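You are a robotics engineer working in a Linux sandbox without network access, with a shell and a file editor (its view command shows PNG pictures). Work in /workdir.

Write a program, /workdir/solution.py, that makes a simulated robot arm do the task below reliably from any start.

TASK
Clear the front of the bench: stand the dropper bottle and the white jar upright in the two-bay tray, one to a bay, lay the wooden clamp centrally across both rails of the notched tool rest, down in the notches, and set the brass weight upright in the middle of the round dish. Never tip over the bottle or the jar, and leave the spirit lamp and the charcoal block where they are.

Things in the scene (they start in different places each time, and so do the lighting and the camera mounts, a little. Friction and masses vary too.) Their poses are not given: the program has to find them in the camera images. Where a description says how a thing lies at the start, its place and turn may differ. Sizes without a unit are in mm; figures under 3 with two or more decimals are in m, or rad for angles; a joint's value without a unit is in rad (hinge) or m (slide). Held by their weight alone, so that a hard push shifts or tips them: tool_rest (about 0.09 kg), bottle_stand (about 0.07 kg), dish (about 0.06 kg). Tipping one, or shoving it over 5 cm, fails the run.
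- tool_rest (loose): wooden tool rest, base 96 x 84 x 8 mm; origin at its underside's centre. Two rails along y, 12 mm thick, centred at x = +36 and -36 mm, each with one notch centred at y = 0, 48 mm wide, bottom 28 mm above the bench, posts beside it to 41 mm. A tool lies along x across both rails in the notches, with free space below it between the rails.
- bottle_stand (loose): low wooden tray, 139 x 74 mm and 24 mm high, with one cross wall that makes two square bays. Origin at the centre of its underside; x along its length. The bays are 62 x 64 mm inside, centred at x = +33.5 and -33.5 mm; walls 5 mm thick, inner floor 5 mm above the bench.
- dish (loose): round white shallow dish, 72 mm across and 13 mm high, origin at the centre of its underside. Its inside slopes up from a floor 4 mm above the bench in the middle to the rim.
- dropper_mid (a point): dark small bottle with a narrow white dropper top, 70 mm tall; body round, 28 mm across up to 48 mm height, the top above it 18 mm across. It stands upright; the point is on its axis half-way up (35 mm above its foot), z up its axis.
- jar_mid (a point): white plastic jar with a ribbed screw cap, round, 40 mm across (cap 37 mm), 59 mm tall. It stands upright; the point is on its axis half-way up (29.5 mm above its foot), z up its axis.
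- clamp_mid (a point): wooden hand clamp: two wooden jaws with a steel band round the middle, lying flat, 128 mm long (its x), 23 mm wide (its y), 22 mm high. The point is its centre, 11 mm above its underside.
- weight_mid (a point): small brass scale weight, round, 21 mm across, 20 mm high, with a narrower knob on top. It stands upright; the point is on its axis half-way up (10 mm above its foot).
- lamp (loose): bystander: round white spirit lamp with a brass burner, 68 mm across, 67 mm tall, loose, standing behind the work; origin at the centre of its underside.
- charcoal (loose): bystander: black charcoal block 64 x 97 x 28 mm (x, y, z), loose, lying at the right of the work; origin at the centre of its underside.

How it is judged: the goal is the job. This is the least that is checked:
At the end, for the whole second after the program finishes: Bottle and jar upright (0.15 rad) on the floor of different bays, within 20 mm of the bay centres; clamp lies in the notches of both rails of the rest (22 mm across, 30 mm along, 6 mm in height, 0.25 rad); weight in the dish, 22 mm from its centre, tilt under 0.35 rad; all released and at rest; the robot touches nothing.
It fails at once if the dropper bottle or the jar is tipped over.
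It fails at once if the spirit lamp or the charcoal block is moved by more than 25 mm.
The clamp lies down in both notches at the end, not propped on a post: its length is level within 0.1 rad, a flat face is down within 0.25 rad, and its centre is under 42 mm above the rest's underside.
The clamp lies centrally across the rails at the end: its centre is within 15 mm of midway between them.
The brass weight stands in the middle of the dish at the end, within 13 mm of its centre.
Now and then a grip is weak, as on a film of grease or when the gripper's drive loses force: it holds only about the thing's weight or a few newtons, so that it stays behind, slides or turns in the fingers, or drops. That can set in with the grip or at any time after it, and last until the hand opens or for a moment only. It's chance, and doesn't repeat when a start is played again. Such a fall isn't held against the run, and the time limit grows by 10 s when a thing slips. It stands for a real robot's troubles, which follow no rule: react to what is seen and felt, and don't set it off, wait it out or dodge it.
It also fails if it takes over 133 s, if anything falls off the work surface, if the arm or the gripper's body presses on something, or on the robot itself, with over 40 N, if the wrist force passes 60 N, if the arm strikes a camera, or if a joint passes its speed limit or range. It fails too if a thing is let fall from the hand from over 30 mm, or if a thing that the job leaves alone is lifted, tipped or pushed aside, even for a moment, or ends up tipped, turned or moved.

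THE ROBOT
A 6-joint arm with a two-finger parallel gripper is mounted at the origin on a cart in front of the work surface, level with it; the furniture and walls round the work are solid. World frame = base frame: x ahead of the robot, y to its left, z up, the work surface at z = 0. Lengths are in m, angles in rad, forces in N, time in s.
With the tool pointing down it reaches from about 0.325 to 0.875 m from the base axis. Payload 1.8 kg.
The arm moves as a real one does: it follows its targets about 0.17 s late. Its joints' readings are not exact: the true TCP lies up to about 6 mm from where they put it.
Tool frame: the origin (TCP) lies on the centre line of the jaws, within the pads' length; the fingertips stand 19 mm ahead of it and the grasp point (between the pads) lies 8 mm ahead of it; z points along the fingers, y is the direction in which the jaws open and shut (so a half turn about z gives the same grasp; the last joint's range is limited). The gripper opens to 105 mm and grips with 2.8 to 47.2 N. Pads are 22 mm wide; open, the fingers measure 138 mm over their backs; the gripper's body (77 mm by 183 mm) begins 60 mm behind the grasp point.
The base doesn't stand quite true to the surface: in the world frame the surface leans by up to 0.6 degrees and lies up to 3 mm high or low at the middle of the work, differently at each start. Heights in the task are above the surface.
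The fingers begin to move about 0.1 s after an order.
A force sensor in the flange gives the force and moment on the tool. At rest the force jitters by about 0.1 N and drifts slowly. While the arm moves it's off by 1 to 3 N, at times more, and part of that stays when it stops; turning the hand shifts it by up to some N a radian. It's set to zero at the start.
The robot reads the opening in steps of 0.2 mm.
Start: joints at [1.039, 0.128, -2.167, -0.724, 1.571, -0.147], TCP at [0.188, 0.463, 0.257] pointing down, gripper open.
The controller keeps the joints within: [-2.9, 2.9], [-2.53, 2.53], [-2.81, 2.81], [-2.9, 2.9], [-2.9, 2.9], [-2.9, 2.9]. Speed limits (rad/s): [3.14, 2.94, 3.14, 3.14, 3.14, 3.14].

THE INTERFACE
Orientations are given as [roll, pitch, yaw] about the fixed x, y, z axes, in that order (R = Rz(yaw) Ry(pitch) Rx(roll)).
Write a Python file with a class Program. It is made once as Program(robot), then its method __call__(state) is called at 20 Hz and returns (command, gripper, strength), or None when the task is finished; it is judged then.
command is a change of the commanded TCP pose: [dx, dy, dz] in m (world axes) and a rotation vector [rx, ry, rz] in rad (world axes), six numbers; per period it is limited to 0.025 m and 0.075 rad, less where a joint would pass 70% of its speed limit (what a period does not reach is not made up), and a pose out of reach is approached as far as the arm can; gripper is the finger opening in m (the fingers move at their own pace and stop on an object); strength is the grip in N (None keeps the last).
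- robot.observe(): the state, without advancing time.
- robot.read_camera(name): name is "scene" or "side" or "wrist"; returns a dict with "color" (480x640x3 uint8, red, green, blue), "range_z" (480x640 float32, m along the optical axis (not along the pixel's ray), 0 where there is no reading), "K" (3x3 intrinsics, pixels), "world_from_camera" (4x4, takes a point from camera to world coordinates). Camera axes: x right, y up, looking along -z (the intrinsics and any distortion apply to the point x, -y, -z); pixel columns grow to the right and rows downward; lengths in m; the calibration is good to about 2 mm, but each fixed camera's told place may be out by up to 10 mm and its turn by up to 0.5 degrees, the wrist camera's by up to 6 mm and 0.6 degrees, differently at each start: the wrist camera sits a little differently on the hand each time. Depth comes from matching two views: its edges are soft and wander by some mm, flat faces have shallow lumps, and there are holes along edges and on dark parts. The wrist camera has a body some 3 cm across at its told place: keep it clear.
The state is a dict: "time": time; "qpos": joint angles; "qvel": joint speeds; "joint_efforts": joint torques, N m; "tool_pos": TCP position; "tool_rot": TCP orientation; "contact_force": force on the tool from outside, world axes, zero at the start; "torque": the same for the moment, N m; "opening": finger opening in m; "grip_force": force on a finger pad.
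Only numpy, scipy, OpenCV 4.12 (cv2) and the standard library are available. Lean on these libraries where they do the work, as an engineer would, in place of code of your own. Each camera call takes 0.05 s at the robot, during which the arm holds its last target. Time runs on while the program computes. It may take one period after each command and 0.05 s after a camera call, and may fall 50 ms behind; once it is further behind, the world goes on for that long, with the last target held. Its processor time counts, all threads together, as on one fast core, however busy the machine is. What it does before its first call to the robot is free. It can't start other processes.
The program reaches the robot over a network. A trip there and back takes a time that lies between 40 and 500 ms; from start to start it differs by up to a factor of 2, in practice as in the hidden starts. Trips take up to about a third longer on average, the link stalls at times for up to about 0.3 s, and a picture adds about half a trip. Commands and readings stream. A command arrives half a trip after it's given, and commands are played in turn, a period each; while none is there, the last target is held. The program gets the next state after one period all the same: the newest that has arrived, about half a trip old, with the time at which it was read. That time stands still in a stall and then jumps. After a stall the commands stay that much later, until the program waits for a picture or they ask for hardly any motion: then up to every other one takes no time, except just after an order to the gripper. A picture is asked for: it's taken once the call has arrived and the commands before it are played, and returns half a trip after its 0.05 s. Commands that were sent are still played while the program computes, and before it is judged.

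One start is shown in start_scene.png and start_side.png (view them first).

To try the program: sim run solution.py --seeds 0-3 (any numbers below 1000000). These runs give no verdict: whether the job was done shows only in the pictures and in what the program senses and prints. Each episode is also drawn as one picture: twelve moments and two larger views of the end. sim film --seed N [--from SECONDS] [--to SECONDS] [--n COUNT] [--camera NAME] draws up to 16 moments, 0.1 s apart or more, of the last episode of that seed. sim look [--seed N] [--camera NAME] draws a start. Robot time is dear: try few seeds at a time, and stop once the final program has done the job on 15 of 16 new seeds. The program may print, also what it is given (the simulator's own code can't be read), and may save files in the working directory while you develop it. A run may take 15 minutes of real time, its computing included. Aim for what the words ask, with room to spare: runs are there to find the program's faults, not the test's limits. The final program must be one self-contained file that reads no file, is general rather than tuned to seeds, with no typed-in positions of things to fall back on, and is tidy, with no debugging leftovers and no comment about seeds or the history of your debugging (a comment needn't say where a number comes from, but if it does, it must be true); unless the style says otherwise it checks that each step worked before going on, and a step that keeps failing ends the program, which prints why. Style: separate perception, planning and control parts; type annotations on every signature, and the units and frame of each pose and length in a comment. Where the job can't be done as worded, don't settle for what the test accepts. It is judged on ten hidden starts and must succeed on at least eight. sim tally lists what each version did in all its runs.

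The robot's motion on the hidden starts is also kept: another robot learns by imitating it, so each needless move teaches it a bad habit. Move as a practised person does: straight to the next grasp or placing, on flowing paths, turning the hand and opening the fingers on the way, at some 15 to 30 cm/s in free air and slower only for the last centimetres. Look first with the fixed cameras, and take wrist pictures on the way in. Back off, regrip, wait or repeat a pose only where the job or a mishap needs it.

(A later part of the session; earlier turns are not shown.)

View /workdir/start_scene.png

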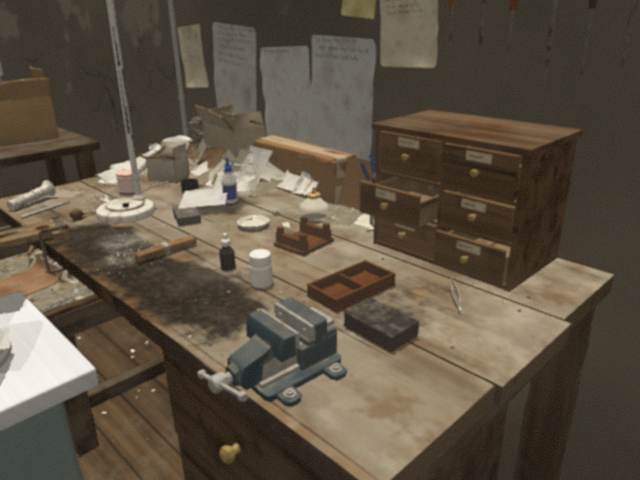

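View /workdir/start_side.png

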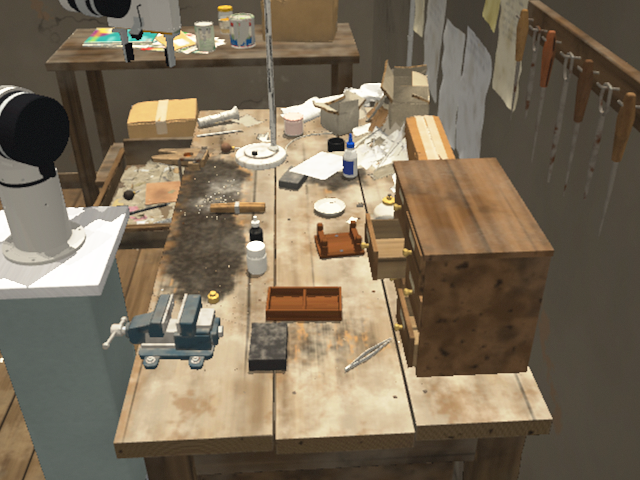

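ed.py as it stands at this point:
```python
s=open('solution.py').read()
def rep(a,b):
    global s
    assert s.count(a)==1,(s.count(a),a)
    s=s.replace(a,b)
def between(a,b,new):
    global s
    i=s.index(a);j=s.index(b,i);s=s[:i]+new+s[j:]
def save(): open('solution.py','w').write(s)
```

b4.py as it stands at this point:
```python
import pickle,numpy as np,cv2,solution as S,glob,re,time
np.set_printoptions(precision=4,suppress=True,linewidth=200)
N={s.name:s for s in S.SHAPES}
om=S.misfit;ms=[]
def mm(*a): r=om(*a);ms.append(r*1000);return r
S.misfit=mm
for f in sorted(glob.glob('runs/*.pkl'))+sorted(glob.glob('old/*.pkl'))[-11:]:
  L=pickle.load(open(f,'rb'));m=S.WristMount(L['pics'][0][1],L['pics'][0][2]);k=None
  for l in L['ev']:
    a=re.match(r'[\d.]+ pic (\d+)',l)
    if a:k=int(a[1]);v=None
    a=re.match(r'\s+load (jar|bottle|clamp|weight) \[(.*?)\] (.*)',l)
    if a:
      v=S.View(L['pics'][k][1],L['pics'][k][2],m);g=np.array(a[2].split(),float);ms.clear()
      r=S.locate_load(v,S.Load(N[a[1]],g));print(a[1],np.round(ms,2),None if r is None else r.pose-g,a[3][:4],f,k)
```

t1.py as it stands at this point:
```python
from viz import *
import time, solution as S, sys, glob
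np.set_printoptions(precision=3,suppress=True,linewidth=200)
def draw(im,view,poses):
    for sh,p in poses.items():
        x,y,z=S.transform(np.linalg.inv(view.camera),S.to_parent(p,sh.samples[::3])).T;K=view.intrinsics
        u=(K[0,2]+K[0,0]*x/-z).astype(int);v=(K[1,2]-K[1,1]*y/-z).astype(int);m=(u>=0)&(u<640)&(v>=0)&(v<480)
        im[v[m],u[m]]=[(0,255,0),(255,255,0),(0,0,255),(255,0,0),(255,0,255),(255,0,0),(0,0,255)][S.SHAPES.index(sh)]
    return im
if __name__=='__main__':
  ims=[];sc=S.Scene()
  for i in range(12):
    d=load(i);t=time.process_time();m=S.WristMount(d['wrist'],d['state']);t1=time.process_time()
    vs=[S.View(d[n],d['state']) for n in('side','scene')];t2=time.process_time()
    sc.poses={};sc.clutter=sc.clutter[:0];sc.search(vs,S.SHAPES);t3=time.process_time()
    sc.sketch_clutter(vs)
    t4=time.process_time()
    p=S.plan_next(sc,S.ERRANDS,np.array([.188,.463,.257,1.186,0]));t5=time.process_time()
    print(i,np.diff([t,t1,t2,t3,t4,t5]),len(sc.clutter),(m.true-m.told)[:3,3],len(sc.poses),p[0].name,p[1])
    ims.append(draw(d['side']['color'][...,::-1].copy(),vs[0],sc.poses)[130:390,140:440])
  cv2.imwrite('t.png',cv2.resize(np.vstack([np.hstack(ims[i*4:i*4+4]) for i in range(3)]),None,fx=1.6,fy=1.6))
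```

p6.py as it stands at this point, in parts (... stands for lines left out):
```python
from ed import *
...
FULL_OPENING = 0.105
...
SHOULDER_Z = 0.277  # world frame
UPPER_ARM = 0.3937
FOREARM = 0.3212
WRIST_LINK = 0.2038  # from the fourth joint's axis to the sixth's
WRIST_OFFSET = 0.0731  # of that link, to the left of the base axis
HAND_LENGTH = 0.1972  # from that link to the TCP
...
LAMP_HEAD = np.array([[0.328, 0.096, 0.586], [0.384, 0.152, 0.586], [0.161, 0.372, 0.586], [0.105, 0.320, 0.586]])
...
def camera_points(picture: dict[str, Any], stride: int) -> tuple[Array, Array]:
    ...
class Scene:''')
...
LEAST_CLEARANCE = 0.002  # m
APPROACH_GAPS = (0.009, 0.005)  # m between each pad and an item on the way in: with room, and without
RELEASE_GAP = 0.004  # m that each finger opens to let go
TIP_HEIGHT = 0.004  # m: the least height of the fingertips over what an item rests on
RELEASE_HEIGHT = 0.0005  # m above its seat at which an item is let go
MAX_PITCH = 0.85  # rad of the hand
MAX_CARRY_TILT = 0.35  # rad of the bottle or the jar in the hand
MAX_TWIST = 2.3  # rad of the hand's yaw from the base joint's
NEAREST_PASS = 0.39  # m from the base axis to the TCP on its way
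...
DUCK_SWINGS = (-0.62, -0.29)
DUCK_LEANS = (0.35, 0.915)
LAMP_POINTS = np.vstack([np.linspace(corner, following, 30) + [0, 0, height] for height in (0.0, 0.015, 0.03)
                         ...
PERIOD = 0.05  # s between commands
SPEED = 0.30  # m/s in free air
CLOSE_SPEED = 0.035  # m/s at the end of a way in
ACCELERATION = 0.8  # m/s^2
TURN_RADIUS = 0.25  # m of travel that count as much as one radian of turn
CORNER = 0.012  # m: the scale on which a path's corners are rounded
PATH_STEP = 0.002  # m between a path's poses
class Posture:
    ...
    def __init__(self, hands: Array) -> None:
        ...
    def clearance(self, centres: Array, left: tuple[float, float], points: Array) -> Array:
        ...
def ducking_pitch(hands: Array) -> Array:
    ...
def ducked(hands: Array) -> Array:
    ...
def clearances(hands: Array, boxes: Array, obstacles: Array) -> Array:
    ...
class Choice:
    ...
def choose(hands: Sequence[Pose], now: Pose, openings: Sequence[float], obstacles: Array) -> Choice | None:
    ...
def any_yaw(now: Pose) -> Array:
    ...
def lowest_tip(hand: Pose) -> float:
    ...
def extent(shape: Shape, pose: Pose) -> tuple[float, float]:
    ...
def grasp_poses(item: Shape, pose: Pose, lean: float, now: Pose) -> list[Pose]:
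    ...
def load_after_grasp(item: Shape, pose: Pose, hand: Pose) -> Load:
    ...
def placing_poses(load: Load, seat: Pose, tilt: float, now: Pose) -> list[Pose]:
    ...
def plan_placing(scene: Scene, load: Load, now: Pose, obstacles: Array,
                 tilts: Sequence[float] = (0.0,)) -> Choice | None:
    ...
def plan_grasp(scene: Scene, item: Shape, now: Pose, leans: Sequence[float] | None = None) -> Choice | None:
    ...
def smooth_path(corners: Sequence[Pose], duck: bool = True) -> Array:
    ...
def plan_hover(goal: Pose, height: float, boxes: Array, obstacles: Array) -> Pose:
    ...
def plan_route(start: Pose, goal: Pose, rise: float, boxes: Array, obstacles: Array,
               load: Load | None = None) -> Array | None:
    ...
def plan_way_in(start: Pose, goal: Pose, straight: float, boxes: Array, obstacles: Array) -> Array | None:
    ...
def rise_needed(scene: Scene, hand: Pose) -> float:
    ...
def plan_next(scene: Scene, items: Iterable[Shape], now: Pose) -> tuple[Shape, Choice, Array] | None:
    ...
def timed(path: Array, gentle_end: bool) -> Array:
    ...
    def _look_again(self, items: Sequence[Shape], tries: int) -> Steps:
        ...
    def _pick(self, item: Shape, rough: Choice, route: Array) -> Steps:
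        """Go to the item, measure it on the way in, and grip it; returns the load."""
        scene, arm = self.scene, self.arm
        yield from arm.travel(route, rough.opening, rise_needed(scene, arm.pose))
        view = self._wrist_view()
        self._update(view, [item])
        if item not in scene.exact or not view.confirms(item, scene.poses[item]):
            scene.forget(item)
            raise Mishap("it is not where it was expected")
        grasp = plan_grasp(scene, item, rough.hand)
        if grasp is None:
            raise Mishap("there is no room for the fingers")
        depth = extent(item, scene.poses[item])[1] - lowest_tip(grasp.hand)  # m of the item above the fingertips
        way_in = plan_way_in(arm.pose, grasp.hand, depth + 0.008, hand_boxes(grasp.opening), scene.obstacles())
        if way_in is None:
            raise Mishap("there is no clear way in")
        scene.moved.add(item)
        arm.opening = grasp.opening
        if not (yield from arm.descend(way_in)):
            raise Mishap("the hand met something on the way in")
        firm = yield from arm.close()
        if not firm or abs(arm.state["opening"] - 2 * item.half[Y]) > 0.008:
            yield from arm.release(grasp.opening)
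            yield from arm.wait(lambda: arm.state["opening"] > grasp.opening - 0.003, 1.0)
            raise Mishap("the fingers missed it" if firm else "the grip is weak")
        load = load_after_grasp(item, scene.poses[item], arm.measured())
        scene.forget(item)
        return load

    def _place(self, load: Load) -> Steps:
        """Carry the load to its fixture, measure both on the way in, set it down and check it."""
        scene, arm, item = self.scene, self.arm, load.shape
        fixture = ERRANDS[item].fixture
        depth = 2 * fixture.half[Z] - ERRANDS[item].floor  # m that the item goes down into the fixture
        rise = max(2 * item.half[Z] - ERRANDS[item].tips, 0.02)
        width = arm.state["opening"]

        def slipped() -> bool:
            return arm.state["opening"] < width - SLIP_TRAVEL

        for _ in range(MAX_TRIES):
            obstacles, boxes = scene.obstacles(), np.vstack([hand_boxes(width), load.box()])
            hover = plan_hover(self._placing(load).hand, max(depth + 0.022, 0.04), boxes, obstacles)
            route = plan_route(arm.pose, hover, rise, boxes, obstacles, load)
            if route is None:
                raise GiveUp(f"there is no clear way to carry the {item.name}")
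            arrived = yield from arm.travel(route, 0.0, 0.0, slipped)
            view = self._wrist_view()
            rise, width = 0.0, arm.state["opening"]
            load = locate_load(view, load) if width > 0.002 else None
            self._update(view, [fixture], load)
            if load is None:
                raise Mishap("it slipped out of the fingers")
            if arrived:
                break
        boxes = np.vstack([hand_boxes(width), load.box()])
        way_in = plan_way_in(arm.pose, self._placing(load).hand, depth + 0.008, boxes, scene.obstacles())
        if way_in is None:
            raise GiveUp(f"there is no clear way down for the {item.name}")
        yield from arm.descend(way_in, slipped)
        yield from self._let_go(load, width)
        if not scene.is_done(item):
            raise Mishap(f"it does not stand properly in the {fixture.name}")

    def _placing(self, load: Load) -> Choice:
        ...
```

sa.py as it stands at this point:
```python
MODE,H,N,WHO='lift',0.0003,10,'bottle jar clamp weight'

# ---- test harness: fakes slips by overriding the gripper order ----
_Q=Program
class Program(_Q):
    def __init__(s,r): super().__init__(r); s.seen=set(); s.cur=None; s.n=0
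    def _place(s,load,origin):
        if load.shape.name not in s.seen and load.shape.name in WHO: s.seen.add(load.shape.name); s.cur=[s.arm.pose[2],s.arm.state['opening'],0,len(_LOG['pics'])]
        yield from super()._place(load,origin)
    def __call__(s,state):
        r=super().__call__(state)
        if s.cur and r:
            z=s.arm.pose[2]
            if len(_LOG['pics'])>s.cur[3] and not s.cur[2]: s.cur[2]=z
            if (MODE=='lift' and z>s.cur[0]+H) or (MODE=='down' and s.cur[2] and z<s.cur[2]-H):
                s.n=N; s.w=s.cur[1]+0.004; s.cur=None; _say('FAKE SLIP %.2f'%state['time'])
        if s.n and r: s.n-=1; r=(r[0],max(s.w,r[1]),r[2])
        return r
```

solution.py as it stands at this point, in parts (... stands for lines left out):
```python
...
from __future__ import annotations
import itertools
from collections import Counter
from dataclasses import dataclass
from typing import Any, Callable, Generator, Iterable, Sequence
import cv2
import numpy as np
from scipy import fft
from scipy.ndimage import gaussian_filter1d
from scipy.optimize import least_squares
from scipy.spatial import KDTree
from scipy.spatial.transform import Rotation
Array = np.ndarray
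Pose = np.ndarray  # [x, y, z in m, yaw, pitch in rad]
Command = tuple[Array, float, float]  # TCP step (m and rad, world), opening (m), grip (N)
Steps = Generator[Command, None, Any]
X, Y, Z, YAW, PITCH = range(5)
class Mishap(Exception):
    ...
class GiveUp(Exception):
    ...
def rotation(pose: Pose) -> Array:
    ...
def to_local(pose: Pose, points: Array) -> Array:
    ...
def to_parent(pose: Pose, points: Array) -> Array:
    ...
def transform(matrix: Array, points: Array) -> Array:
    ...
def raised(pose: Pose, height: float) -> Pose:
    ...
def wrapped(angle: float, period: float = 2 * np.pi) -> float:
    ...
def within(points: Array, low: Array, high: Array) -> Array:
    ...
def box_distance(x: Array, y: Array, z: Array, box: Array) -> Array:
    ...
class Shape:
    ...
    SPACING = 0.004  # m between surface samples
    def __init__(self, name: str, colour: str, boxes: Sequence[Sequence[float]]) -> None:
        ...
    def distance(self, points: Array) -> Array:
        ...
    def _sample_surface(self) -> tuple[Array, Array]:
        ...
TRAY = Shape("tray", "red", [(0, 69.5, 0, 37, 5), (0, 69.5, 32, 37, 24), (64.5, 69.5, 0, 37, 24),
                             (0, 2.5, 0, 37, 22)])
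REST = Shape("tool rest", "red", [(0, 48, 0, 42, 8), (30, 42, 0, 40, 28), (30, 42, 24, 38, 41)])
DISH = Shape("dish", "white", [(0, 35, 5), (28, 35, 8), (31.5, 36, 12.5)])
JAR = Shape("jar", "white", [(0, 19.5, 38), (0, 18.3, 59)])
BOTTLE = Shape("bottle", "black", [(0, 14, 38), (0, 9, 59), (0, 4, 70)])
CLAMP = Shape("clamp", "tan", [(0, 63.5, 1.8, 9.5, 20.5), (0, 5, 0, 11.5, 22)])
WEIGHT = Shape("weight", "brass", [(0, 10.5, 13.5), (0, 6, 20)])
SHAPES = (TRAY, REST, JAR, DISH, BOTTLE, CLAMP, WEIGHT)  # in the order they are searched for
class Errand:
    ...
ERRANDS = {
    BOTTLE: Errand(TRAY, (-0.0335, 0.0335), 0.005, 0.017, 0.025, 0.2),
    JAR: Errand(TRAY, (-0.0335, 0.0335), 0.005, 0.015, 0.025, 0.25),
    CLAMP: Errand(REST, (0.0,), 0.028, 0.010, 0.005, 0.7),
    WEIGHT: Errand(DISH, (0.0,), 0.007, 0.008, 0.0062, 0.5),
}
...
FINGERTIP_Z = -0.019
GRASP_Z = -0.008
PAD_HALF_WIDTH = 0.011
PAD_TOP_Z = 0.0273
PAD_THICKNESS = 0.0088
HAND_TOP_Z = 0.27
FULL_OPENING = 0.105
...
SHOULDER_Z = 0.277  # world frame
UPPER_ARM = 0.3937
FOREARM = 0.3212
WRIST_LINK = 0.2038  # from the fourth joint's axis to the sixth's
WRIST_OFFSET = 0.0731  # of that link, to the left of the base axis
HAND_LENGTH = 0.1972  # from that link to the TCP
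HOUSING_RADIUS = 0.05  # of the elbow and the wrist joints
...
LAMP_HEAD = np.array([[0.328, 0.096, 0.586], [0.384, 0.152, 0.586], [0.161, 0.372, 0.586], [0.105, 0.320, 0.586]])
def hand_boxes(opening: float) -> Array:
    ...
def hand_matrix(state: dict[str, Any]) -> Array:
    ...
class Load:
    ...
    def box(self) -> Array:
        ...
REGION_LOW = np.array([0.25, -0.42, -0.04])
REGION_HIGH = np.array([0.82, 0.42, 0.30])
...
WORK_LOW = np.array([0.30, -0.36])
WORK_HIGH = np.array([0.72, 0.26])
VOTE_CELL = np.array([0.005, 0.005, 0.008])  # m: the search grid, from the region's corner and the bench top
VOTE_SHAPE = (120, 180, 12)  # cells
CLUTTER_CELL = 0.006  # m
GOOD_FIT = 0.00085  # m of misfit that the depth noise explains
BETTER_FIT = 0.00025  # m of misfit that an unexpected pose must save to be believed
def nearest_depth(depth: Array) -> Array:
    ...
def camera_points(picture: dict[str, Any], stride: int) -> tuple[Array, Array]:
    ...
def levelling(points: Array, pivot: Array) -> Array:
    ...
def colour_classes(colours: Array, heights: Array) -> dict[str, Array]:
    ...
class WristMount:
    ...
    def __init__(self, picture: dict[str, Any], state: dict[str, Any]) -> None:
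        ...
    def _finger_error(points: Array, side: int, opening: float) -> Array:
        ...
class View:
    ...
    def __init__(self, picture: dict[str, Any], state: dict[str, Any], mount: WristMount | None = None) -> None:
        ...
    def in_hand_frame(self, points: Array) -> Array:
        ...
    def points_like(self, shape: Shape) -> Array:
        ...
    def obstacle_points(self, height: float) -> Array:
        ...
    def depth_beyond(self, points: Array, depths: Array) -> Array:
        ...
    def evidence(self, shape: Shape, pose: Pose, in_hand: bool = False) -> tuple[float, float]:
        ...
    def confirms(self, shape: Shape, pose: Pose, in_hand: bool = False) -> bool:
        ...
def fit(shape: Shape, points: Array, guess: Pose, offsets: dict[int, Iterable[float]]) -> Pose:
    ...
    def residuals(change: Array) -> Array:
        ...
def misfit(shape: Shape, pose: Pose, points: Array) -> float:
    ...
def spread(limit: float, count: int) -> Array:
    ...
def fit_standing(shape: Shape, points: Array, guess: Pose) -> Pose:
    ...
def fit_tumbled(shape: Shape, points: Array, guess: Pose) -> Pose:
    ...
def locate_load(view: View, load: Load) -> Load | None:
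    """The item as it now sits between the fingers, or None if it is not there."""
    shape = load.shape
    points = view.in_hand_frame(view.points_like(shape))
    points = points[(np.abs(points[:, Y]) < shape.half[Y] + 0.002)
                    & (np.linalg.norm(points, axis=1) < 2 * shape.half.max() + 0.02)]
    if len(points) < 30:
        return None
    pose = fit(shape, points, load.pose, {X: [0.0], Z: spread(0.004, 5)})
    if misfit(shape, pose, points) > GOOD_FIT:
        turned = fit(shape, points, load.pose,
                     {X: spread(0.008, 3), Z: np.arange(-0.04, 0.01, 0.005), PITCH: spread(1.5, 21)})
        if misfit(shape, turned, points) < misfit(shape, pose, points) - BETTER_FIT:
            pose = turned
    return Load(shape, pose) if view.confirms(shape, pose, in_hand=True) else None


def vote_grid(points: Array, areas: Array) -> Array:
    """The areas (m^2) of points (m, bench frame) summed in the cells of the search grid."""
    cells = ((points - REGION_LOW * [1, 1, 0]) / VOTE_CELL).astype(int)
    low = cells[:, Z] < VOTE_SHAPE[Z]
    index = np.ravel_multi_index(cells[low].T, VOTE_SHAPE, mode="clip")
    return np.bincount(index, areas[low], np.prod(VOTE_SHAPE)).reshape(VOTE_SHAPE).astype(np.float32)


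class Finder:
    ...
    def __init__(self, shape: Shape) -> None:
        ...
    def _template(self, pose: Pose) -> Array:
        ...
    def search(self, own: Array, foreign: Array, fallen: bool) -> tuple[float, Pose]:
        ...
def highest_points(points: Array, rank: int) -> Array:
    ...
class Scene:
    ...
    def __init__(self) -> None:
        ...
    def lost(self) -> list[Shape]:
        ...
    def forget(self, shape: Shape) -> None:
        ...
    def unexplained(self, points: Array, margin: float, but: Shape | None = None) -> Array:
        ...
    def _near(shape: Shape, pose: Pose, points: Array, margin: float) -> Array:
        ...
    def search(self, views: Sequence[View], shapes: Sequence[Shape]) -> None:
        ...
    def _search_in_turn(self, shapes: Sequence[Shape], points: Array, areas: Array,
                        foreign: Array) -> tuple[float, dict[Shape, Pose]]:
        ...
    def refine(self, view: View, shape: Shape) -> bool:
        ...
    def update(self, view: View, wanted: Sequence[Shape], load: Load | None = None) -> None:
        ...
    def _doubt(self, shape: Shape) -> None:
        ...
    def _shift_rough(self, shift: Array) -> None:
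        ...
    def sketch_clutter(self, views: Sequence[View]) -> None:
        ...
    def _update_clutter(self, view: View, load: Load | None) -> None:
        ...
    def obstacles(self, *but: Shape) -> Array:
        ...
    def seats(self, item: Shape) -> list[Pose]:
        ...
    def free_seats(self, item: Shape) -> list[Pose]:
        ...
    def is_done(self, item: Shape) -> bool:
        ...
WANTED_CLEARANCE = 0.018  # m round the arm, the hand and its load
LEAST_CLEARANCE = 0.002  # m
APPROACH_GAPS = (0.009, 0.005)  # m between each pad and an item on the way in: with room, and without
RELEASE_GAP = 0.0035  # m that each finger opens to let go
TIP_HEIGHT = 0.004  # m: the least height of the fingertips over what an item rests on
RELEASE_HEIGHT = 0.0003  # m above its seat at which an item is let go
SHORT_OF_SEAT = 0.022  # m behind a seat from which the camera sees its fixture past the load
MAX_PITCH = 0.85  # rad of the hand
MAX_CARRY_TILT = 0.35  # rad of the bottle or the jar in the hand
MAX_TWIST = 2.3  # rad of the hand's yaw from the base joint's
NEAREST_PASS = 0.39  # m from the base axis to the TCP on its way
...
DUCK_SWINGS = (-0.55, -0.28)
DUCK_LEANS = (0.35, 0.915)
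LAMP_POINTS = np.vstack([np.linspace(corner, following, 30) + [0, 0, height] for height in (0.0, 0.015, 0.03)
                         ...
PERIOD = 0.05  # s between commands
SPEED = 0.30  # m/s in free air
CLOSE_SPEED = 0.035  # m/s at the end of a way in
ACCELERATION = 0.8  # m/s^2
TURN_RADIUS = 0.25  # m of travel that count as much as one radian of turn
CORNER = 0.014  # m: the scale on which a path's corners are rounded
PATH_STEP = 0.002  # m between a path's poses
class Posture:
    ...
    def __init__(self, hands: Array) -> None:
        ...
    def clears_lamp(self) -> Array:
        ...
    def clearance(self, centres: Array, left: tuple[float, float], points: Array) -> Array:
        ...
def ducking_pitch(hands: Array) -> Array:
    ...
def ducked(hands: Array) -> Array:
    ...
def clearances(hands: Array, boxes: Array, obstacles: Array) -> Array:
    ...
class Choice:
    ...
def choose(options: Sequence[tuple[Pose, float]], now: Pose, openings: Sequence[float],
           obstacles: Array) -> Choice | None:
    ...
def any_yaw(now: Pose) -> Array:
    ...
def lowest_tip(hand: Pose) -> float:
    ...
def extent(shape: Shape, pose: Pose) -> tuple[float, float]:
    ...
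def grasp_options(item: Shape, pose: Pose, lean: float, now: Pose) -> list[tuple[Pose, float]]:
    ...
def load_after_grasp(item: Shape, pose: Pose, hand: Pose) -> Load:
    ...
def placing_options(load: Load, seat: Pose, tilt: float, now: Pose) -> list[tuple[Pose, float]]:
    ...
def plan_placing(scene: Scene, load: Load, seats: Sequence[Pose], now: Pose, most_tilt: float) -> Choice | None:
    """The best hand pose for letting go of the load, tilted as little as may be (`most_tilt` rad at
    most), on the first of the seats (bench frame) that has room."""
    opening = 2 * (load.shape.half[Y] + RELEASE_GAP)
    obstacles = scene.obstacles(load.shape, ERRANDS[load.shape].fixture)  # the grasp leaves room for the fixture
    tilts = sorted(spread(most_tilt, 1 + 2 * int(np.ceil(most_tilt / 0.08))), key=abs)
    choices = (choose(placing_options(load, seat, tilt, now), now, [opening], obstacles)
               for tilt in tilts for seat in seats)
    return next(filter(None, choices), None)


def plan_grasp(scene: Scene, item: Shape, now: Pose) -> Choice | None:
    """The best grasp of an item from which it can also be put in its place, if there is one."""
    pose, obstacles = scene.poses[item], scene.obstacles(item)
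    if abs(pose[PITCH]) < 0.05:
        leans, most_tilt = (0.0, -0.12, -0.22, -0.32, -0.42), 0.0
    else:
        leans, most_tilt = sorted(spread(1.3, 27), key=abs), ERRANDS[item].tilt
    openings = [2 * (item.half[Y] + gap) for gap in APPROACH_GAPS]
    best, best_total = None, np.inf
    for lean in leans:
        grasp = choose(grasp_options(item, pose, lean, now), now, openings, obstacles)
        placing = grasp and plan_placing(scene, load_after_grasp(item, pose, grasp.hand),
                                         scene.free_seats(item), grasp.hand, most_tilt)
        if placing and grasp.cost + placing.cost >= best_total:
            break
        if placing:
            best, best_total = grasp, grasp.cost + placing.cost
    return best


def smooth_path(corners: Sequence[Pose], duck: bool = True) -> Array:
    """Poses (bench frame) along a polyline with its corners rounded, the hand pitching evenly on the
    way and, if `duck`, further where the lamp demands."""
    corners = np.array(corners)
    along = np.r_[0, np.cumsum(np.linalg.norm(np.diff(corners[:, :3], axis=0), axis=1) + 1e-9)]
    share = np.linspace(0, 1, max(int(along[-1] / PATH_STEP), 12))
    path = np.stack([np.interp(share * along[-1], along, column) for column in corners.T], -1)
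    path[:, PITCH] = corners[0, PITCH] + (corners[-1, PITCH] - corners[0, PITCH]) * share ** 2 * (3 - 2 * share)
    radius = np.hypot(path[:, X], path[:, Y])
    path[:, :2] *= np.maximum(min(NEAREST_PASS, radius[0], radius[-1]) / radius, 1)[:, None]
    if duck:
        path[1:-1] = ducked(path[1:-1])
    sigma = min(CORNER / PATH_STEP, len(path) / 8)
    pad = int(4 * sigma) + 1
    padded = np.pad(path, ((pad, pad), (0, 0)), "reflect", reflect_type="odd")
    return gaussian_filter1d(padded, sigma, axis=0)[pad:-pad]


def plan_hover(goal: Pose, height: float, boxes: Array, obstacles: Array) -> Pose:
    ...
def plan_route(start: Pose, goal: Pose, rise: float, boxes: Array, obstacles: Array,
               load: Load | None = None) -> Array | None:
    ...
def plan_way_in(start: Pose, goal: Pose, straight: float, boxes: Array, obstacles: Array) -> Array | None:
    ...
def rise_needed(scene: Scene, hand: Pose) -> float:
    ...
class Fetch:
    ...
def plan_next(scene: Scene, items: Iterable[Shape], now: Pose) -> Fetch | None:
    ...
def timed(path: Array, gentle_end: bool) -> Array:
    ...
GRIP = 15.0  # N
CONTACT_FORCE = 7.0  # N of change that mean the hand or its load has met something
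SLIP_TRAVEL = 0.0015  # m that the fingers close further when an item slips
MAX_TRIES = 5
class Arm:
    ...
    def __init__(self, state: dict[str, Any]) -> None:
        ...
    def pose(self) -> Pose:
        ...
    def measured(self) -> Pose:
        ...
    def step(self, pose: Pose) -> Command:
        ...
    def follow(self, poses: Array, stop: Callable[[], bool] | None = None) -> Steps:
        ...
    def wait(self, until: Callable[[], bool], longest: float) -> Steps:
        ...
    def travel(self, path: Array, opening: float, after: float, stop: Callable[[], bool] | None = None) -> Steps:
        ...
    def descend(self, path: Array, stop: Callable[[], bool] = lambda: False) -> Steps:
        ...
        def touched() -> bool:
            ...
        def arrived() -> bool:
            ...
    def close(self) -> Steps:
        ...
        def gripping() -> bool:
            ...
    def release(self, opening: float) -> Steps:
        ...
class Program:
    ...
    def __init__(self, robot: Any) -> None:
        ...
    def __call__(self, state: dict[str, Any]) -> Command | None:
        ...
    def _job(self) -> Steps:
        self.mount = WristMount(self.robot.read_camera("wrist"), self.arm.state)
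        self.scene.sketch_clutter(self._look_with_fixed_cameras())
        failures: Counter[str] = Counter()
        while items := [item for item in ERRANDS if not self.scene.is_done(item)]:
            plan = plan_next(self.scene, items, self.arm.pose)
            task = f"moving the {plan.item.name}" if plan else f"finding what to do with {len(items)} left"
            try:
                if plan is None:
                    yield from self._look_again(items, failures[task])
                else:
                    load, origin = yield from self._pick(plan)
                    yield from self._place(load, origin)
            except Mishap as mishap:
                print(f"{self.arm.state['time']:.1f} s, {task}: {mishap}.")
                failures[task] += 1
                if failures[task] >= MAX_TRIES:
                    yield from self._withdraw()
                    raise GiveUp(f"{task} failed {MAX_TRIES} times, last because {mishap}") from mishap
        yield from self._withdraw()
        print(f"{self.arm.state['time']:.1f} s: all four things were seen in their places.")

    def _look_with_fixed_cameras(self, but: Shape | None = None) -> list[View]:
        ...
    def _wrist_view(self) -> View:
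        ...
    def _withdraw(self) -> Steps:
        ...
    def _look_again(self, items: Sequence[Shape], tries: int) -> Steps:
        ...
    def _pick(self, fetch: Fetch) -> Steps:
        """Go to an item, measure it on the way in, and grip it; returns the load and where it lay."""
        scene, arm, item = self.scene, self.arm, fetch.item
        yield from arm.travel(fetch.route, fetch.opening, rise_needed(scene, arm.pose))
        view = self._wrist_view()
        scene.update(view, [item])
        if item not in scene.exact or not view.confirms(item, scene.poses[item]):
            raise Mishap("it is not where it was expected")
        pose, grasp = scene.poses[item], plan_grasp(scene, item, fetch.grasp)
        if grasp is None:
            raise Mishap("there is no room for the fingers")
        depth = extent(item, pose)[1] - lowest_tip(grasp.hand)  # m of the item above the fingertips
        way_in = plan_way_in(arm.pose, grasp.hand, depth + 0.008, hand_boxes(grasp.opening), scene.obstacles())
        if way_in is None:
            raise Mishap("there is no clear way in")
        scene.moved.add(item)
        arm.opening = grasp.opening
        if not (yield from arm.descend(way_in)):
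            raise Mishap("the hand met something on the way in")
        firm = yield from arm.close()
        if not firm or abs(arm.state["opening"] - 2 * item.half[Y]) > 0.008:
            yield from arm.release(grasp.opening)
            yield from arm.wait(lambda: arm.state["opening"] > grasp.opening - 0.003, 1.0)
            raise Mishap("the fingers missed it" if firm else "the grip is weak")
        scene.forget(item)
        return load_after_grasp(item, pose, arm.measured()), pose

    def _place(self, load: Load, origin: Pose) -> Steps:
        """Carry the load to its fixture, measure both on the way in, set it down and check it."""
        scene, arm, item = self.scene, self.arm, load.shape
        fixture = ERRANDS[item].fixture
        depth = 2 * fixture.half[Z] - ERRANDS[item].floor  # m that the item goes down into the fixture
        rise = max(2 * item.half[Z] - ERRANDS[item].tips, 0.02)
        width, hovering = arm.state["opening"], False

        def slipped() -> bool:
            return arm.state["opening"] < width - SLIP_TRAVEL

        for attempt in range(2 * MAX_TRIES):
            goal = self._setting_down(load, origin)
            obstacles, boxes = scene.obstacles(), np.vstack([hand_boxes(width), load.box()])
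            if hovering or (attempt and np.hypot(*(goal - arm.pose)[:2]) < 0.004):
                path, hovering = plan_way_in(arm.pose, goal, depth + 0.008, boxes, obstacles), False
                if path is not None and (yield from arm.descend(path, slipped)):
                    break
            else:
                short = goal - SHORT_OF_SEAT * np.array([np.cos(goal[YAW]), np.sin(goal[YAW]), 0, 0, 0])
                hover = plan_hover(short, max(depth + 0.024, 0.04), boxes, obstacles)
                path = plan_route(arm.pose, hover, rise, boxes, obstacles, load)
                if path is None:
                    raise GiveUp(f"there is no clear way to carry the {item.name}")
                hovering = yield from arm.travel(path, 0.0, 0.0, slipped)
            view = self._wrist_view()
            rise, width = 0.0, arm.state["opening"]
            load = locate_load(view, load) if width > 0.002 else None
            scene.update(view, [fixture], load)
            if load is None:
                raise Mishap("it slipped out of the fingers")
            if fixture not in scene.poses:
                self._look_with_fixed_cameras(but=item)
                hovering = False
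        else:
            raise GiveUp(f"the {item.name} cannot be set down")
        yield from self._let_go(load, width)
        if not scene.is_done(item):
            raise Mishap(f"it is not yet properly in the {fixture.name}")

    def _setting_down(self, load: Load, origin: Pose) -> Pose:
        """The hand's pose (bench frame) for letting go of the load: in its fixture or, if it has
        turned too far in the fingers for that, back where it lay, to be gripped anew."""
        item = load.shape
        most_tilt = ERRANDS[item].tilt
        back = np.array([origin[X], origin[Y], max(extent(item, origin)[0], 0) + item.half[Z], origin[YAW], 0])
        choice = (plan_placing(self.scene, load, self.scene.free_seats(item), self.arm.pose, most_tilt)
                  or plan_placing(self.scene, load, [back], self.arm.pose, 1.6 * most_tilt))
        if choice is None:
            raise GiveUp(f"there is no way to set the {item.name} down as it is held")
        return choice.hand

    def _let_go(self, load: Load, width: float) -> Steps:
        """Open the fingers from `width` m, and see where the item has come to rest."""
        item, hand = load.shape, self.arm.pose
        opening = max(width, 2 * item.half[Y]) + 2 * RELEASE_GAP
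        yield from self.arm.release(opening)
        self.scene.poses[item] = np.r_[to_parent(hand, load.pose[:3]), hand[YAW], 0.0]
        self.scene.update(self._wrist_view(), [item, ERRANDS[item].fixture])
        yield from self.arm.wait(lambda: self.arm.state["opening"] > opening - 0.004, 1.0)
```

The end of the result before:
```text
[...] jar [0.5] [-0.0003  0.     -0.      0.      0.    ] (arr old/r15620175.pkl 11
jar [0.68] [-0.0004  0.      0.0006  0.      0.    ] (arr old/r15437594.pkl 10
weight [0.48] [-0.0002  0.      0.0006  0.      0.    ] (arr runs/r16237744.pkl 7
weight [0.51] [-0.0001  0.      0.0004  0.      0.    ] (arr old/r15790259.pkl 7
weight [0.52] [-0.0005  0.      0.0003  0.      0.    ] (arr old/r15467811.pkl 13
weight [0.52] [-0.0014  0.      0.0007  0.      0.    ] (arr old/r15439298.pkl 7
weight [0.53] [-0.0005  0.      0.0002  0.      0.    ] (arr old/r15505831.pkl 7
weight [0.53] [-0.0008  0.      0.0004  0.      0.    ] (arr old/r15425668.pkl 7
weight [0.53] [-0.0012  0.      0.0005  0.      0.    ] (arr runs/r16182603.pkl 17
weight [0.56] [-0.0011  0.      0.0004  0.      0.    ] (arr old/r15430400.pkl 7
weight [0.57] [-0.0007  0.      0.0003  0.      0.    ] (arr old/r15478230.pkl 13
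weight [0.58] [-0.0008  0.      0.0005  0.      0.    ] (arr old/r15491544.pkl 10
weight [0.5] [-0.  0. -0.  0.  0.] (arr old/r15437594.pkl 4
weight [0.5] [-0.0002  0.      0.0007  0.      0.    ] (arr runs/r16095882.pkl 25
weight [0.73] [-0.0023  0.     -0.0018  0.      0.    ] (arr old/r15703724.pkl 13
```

```bash
cd /workdir; export OMP_NUM_THREADS=1 OPENBLAS_NUM_THREADS=1; grep -A2 "pic 20 " old/r15703724.txt; grep -A2 "pic 10 " old/r15439298.txt;  grep -A2 "pic 13 " old/r15437594.txt; cat > b5.py <<'E'
import pickle,numpy as np,cv2,solution as S
ims=[]
for f,k,sh in (('old/r15703724',20,S.CLAMP),('old/r15439298',10,S.CLAMP),('old/r15790259',10,S.BOTTLE)):
  L=pickle.load(open(f+'.pkl','rb'));m=S.WristMount(L['pics'][0][1],L['pics'][0][2]);c=L['pics'][k][1];v=S.View(c,L['pics'][k][2],m)
  p=v.points_like(sh);h=v.in_hand_frame(p);p=p[(np.abs(h[:,1])<sh.half[1]+.002)&(np.linalg.norm(h,axis=1)<2*sh.half.max()+.02)]
  im=c['color'][...,::-1].copy();x,y,z=S.transform(np.linalg.inv(v.camera),p).T;K=v.intrinsics
  im[(K[1,2]-K[1,1]*y/-z).astype(int),(K[0,2]+K[0,0]*x/-z).astype(int)]=(0,255,0);ims.append(im)
cv2.imwrite('t.png',np.hstack(ims))
E
python3 b5.py
```

View /workdir/t.png

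```text
35.72 pic 20 [ 0.6098 -0.1902  0.0963 -0.0772 -0.0025] bench -0.0044 open 0.0229 grip 15.0 [2.6 2.  0.1]
   load clamp [-0.0004  0.     -0.0144  0.      0.0025] (array([-0.0012,  0.    , -0.0143,  0.    ,  0.0025]), '0.71 0.01')
   refine tool rest True [ 0.6097 -0.1906  0.0205 -0.0795  0.    ] d= [ 0.4 -0.4  0. ] ev 0.42 0.01
21.25 pic 10 [ 0.6145 -0.2499  0.0986 -0.0426 -0.2227] bench -0.0017 open 0.0227 grip 15.0 [ 3.1 -3.9  0.4]
   load clamp [-0.0022  0.     -0.016   0.      0.2227] (array([-0.0041,  0.    , -0.017 ,  0.    ,  0.2227]), '0.57 0.01')
   refine tool rest True [ 0.6147 -0.2503  0.0205 -0.0371  0.    ] d= [-1.2 -0.3  0. ] ev 0.32 0.01
25.76 pic 13 [ 0.5233 -0.1004  0.1109 -0.1437 -0.3043] bench -0.0037 open 0.0227 grip 15.0 [-1.4 -1.3 -0.4]
   load clamp [ 0.0065  0.     -0.0234  0.      0.2233] (array([ 0.003 ,  0.    , -0.0225,  0.    ,  0.2233]), '0.71 0.01')
   refine tool rest True [ 0.5341 -0.1026  0.0205  2.9991  0.    ] d= [-0.6 -0.6  0. ] ev 0.31 0.01
```

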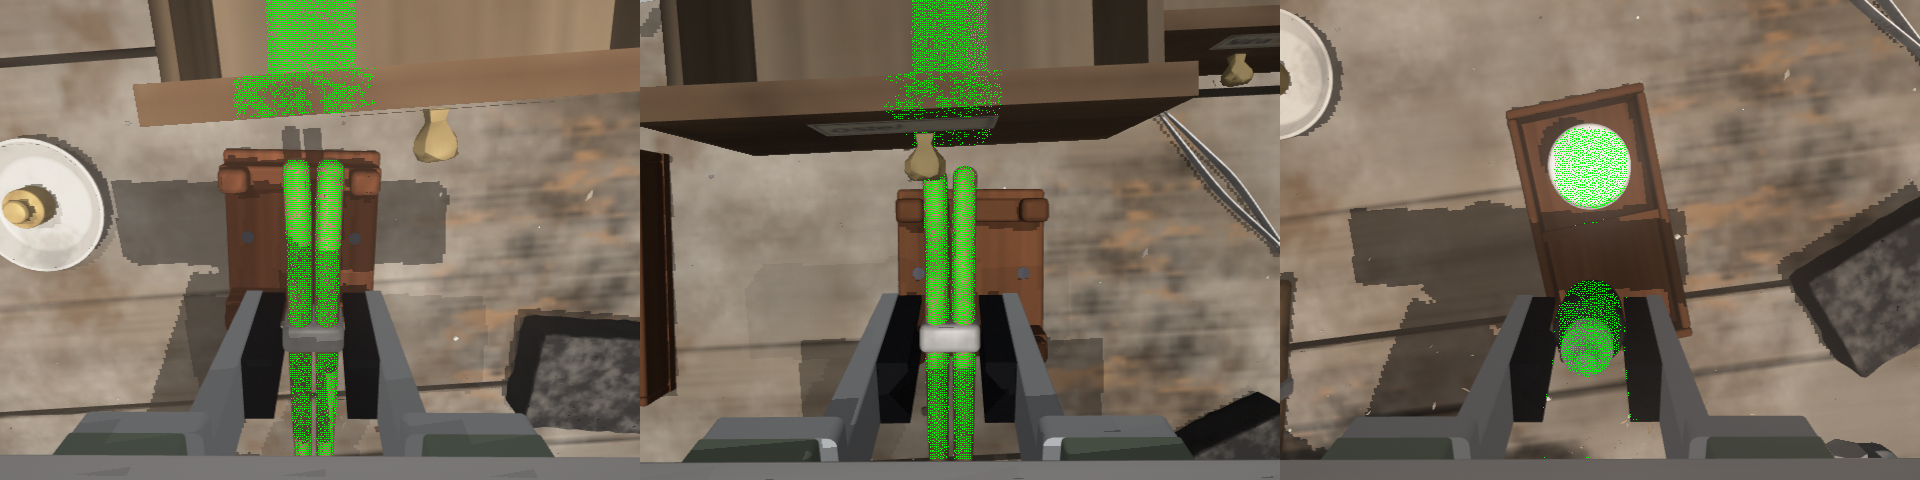

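```bash
cd /workdir; export OMP_NUM_THREADS=1 OPENBLAS_NUM_THREADS=1; cat > p17.py <<'E'
from ed import *
between('''    points = points[(np.abs(points[:, Y]) < shape.half[Y] + 0.002)''','''def vote_grid''','''    points = points[(np.abs(points[:, Y]) < shape.half[Y] + 0.002)
                    & (np.linalg.norm(points, axis=1) < shape.half.max() + 0.03)]
    if len(points) < 30:
        return None
    near = points[shape.distance(to_local(load.pose, points)) < 0.008]
    pose = load.pose if len(near) < 30 else fit(shape, near, load.pose, {X: [0.0], Z: spread(0.004, 5)})
    if misfit(shape, pose, points) > GOOD_FIT:
        turned = fit(shape, points, load.pose,
                     {X: spread(0.008, 3), Z: np.arange(-0.04, 0.01, 0.005), PITCH: spread(1.5, 21)})
        if misfit(shape, turned, points) < misfit(shape, pose, points) - BETTER_FIT:
            pose = turned
    return Load(shape, pose) if view.confirms(shape, pose, in_hand=True) else None


''')
between('''def plan_grasp(''','''def smooth_path''','''def parking_places(scene: Scene, item: Shape, near: Pose) -> list[Pose]:
    """A few free spots (bench frame) from left to right, for standing an item up to grip it anew."""
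    axes = [np.arange(low + 0.12, high - 0.1, 0.015) for low, high in zip(WORK_LOW, WORK_HIGH)]
    spots = np.stack(np.meshgrid(*axes), -1).reshape(-1, 2)
    ends = item.half[X] * np.array([[-1, 0], [0, 0], [1, 0]])
    room = KDTree(scene.obstacles(item)[:, :2]).query(spots[:, None] + ends)[0].min(1)
    merit = np.minimum(room, 0.07) - 0.05 * np.linalg.norm(spots - near[:2], axis=1)
    best = [band[np.argmax(merit[band])] for band in np.array_split(np.arange(len(spots)), 4)[::-1]]
    return [np.r_[spots[index], item.half[Z], 0, 0] for index in best if room[index] > item.half[Y] + 0.015]


def plan_grasp(scene: Scene, item: Shape, now: Pose) -> Choice | None:
    """The best grasp from which an item can be put in its place or, if it has tumbled, at least stood up."""
    pose, seats = scene.poses[item], scene.free_seats(item)
    if abs(pose[PITCH]) < 0.05:
        return best_grasp(scene, item, now, (0.0, -0.12, -0.22, -0.32, -0.42), seats, 0.0)
    leans, tilt = sorted(spread(1.3, 27), key=abs), ERRANDS[item].tilt
    return (best_grasp(scene, item, now, leans, seats, tilt)
            or best_grasp(scene, item, now, leans, parking_places(scene, item, pose), tilt))


def best_grasp(scene: Scene, item: Shape, now: Pose, leans: Iterable[float], seats: Sequence[Pose],
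               most_tilt: float) -> Choice | None:
    """The best grasp, trying leans (rad) in turn, that lets the item be set on one of the seats (bench frame)."""
    pose, obstacles = scene.poses[item], scene.obstacles(item)
    openings = [2 * (item.half[Y] + gap) for gap in APPROACH_GAPS]
    best, best_total = None, np.inf
    for lean in leans:
        grasp = choose(grasp_options(item, pose, lean, now), now, openings, obstacles)
        placing = grasp and plan_placing(scene, load_after_grasp(item, pose, grasp.hand), seats, grasp.hand, most_tilt)
        if placing and grasp.cost + placing.cost >= best_total:
            break
        if placing:
            best, best_total = grasp, grasp.cost + placing.cost
    return best


''')
between('''    def _setting_down''','''    def _let_go''','''    def _setting_down(self, load: Load) -> Pose:
        """The hand's pose (bench frame) for letting go of the load: in its fixture or, if it is
        turned too far in the fingers for that, on the bench, to be gripped anew."""
        scene, item, now = self.scene, load.shape, self.arm.pose
        tilt = ERRANDS[item].tilt
        choice = (plan_placing(scene, load, scene.free_seats(item), now, tilt)
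                  or plan_placing(scene, load, parking_places(scene, item, now), now, tilt)
                  or plan_placing(scene, load, parking_places(scene, item, now), now, 1.6 * tilt))
        if choice is None:
            raise GiveUp(f"there is no way to set the {item.name} down as it is held")
        return choice.hand

''')
rep("self._setting_down(load, origin)","self._setting_down(load)")
rep("def _place(self, load: Load, origin: Pose)","def _place(self, load: Load)")
rep('''                    load, origin = yield from self._pick(plan)
                    yield from self._place(load, origin)''','''                    load = yield from self._pick(plan)
                    yield from self._place(load)''')
rep("returns the load and where it lay.","returns the load.")
rep("arm.measured()), pose\n","arm.measured())\n")
rep("    obstacles = scene.obstacles(load.shape, ERRANDS[load.shape].fixture)  # the grasp leaves room for the fixture\n","    obstacles = scene.obstacles(load.shape, ERRANDS[load.shape].fixture)  # the grasp leaves room for the fixture\n")
save()
E
python3 p17.py; sed -i 's/_place(s,load,origin)/_place(s,load)/; s/_place(load,origin)/_place(load)/' sa.py sb.py sc.py; python3 b4.py | sort | grep -E "clamp|bottle"
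cat > t3.py <<'E'
# offline: can a lying item be righted?
from t1 import *
from solution import *
sc=S.Scene();rng=np.random.default_rng(0)
for it in (WEIGHT,BOTTLE,JAR):
 ok=0;n=0;res=[]
 for i in range(0,33,4):
    d=load(i);vs=[S.View(d[n],d['state']) for n in('side','scene')]
    sc.poses={};sc.exact=set();sc.clutter=sc.clutter[:0];sc.search(vs,S.SHAPES);sc.sketch_clutter(vs)
    if it not in sc.poses: continue
    p0=sc.poses[it].copy();row=''
    for yaw in np.arange(8)*np.pi/4:
        sc.poses[it]=np.r_[p0[:2],it.half[0],yaw,np.pi/2];now=np.r_[p0[:2],.12,0,-.3]
        t=time.process_time();g=plan_grasp(sc,it,now);t=time.process_time()-t;n+=1;res.append(t)
        c='-'
        if g:
            ld=load_after_grasp(it,sc.poses[it],g.hand);pl=plan_placing(sc,ld,sc.free_seats(it),g.hand,ERRANDS[it].tilt);c='S' if pl else 'P'
            pl=pl or plan_placing(sc,ld,parking_places(sc,it,g.hand),g.hand,ERRANDS[it].tilt)
            if pl:
              keep=sc.poses.pop(it);ob=sc.obstacles();bx=np.vstack([hand_boxes(2*it.half[1]),ld.box()])
              r=plan_route(g.hand,plan_hover(pl.hand,.04,bx,ob),.025,bx,ob,ld);sc.poses[it]=keep
              if r is None:c=c.lower()
            else:c='?'
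        row+=c
    print(it.name,i,p0[:2],row,'%.2f'%max(res))
E
python3 t3.py
```

```text
bottle [0.62] [-0.0006  0.     -0.0001  0.      0.    ] (arr old/r15478230.pkl 4
bottle [0.62] [-0.0007  0.      0.0005  0.      0.    ] (arr old/r15437594.pkl 7
bottle [0.63] [-0.0001  0.     -0.      0.      0.    ] (arr runs/r16095882.pkl 10
bottle [0.67] [-0.001  0.    -0.     0.     0.   ] (arr old/r15491544.pkl 4
bottle [0.68] [-0.0002  0.      0.0001  0.      0.    ] (arr runs/r16237744.pkl 10
bottle [0.68] [-0.0003  0.     -0.0002  0.      0.    ] (arr old/r15425668.pkl 4
bottle [0.71] [-0.0009  0.      0.0001  0.      0.    ] (arr old/r15505831.pkl 13
bottle [0.71] [-0.0012  0.      0.0005  0.      0.    ] (arr old/r15430400.pkl 10
bottle [0.72] [-0.0008  0.      0.0006  0.      0.    ] (arr runs/r16182603.pkl 20
bottle [0.73] [0.0006 0.     0.0001 0.     0.    ] (arr old/r15467811.pkl 7
bottle [0.7] [-0.001   0.      0.0001  0.      0.    ] (arr old/r15439298.pkl 4
bottle [0.86 0.85 0.86] [-0.0003  0.      0.0004  0.      0.    ] (arr old/r15790259.pkl 10
clamp [0.59] [-0.0006  0.     -0.0004  0.      0.    ] (arr old/r15505831.pkl 4
clamp [0.62] [-0.0006  0.     -0.0001  0.      0.    ] (arr old/r15425668.pkl 13
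clamp [0.63] [0.0003 0.     0.     0.     0.    ] (arr old/r15790259.pkl 13
clamp [0.64] [-0.      0.      0.0003  0.      0.    ] (arr runs/r16182603.pkl 27
clamp [0.65] [ 0.0012  0.     -0.0003  0.      0.    ] (arr runs/r16237744.pkl 13
clamp [0.65] [-0.0035  0.      0.0009  0.      0.    ] (arr old/r15437594.pkl 13
clamp [0.66] [-0.0008  0.      0.0001  0.      0.    ] (arr runs/r16095882.pkl 18
clamp [0.66] [-0.001   0.      0.0002  0.      0.    ] (arr old/r15491544.pkl 13
clamp [0.66] [-0.0018  0.      0.0003  0.      0.    ] (arr old/r15467811.pkl 10
clamp [0.68] [-0.0009  0.      0.0003  0.      0.    ] (arr old/r15478230.pkl 10
clamp [0.73] [-0.0009  0.      0.0002  0.      0.    ] (arr old/r15703724.pkl 20
clamp [0.73] [-0.0028  0.      0.0008  0.      0.    ] (arr old/r15430400.pkl 13
clamp [1.56 1.13 1.56] [-0.0037  0.     -0.001   0.      0.0588] (arr old/r15439298.pkl 10
weight 0 [ 0.422 -0.017] ---SSSS- 0.03
weight 4 [0.483 0.048] ---sss-- 0.05
weight 8 [ 0.383 -0.227] SSSS-sS- 0.06
weight 12 [ 0.397 -0.142] -SSsS-sS 0.06
weight 16 [ 0.412 -0.157] SSsssssS 0.06
weight 20 [ 0.458 -0.077] --SssssS 0.06
weight 24 [ 0.443 -0.062] ---SSSSS 0.06
weight 28 [ 0.407 -0.117] --sssssS 0.06
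weight 32 [ 0.427 -0.132] --SSSSSS 0.06
bottle 0 [ 0.393 -0.152] --ss-s-- 0.23
bottle 4 [ 0.458 -0.117] --sSSssS 0.23
bottle 8 [0.432 0.043] ---ss--- 0.23
bottle 12 [ 0.438 -0.007] ---ssss- 0.23
bottle 16 [ 0.427 -0.232] SSSs-s-S 0.23
bottle 20 [0.448 0.028] -----Ss- 0.23
bottle 24 [0.463 0.097] ---ss--- 0.23
bottle 28 [0.468 0.053] ---SS--- 0.23
bottle 32 [ 0.412 -0.077] --ss-ssS 0.23
jar 0 [ 0.427 -0.237] SS---s-S 0.30
jar 4 [0.417 0.112] ---SSS-- 0.30
jar 8 [ 0.448 -0.032] ----sss- 0.30
jar 12 [ 0.422 -0.192] S-sssssS 0.30
jar 16 [0.422 0.018] ---s-ss- 0.30
jar 20 [0.432 0.083] ---s---- 0.30
jar 24 [0.458 0.018] ----sss- 0.30
jar 28 [ 0.468 -0.077] --SSSSSS 0.30
jar 32 [ 0.357 -0.227] SSSs---- 0.30
```

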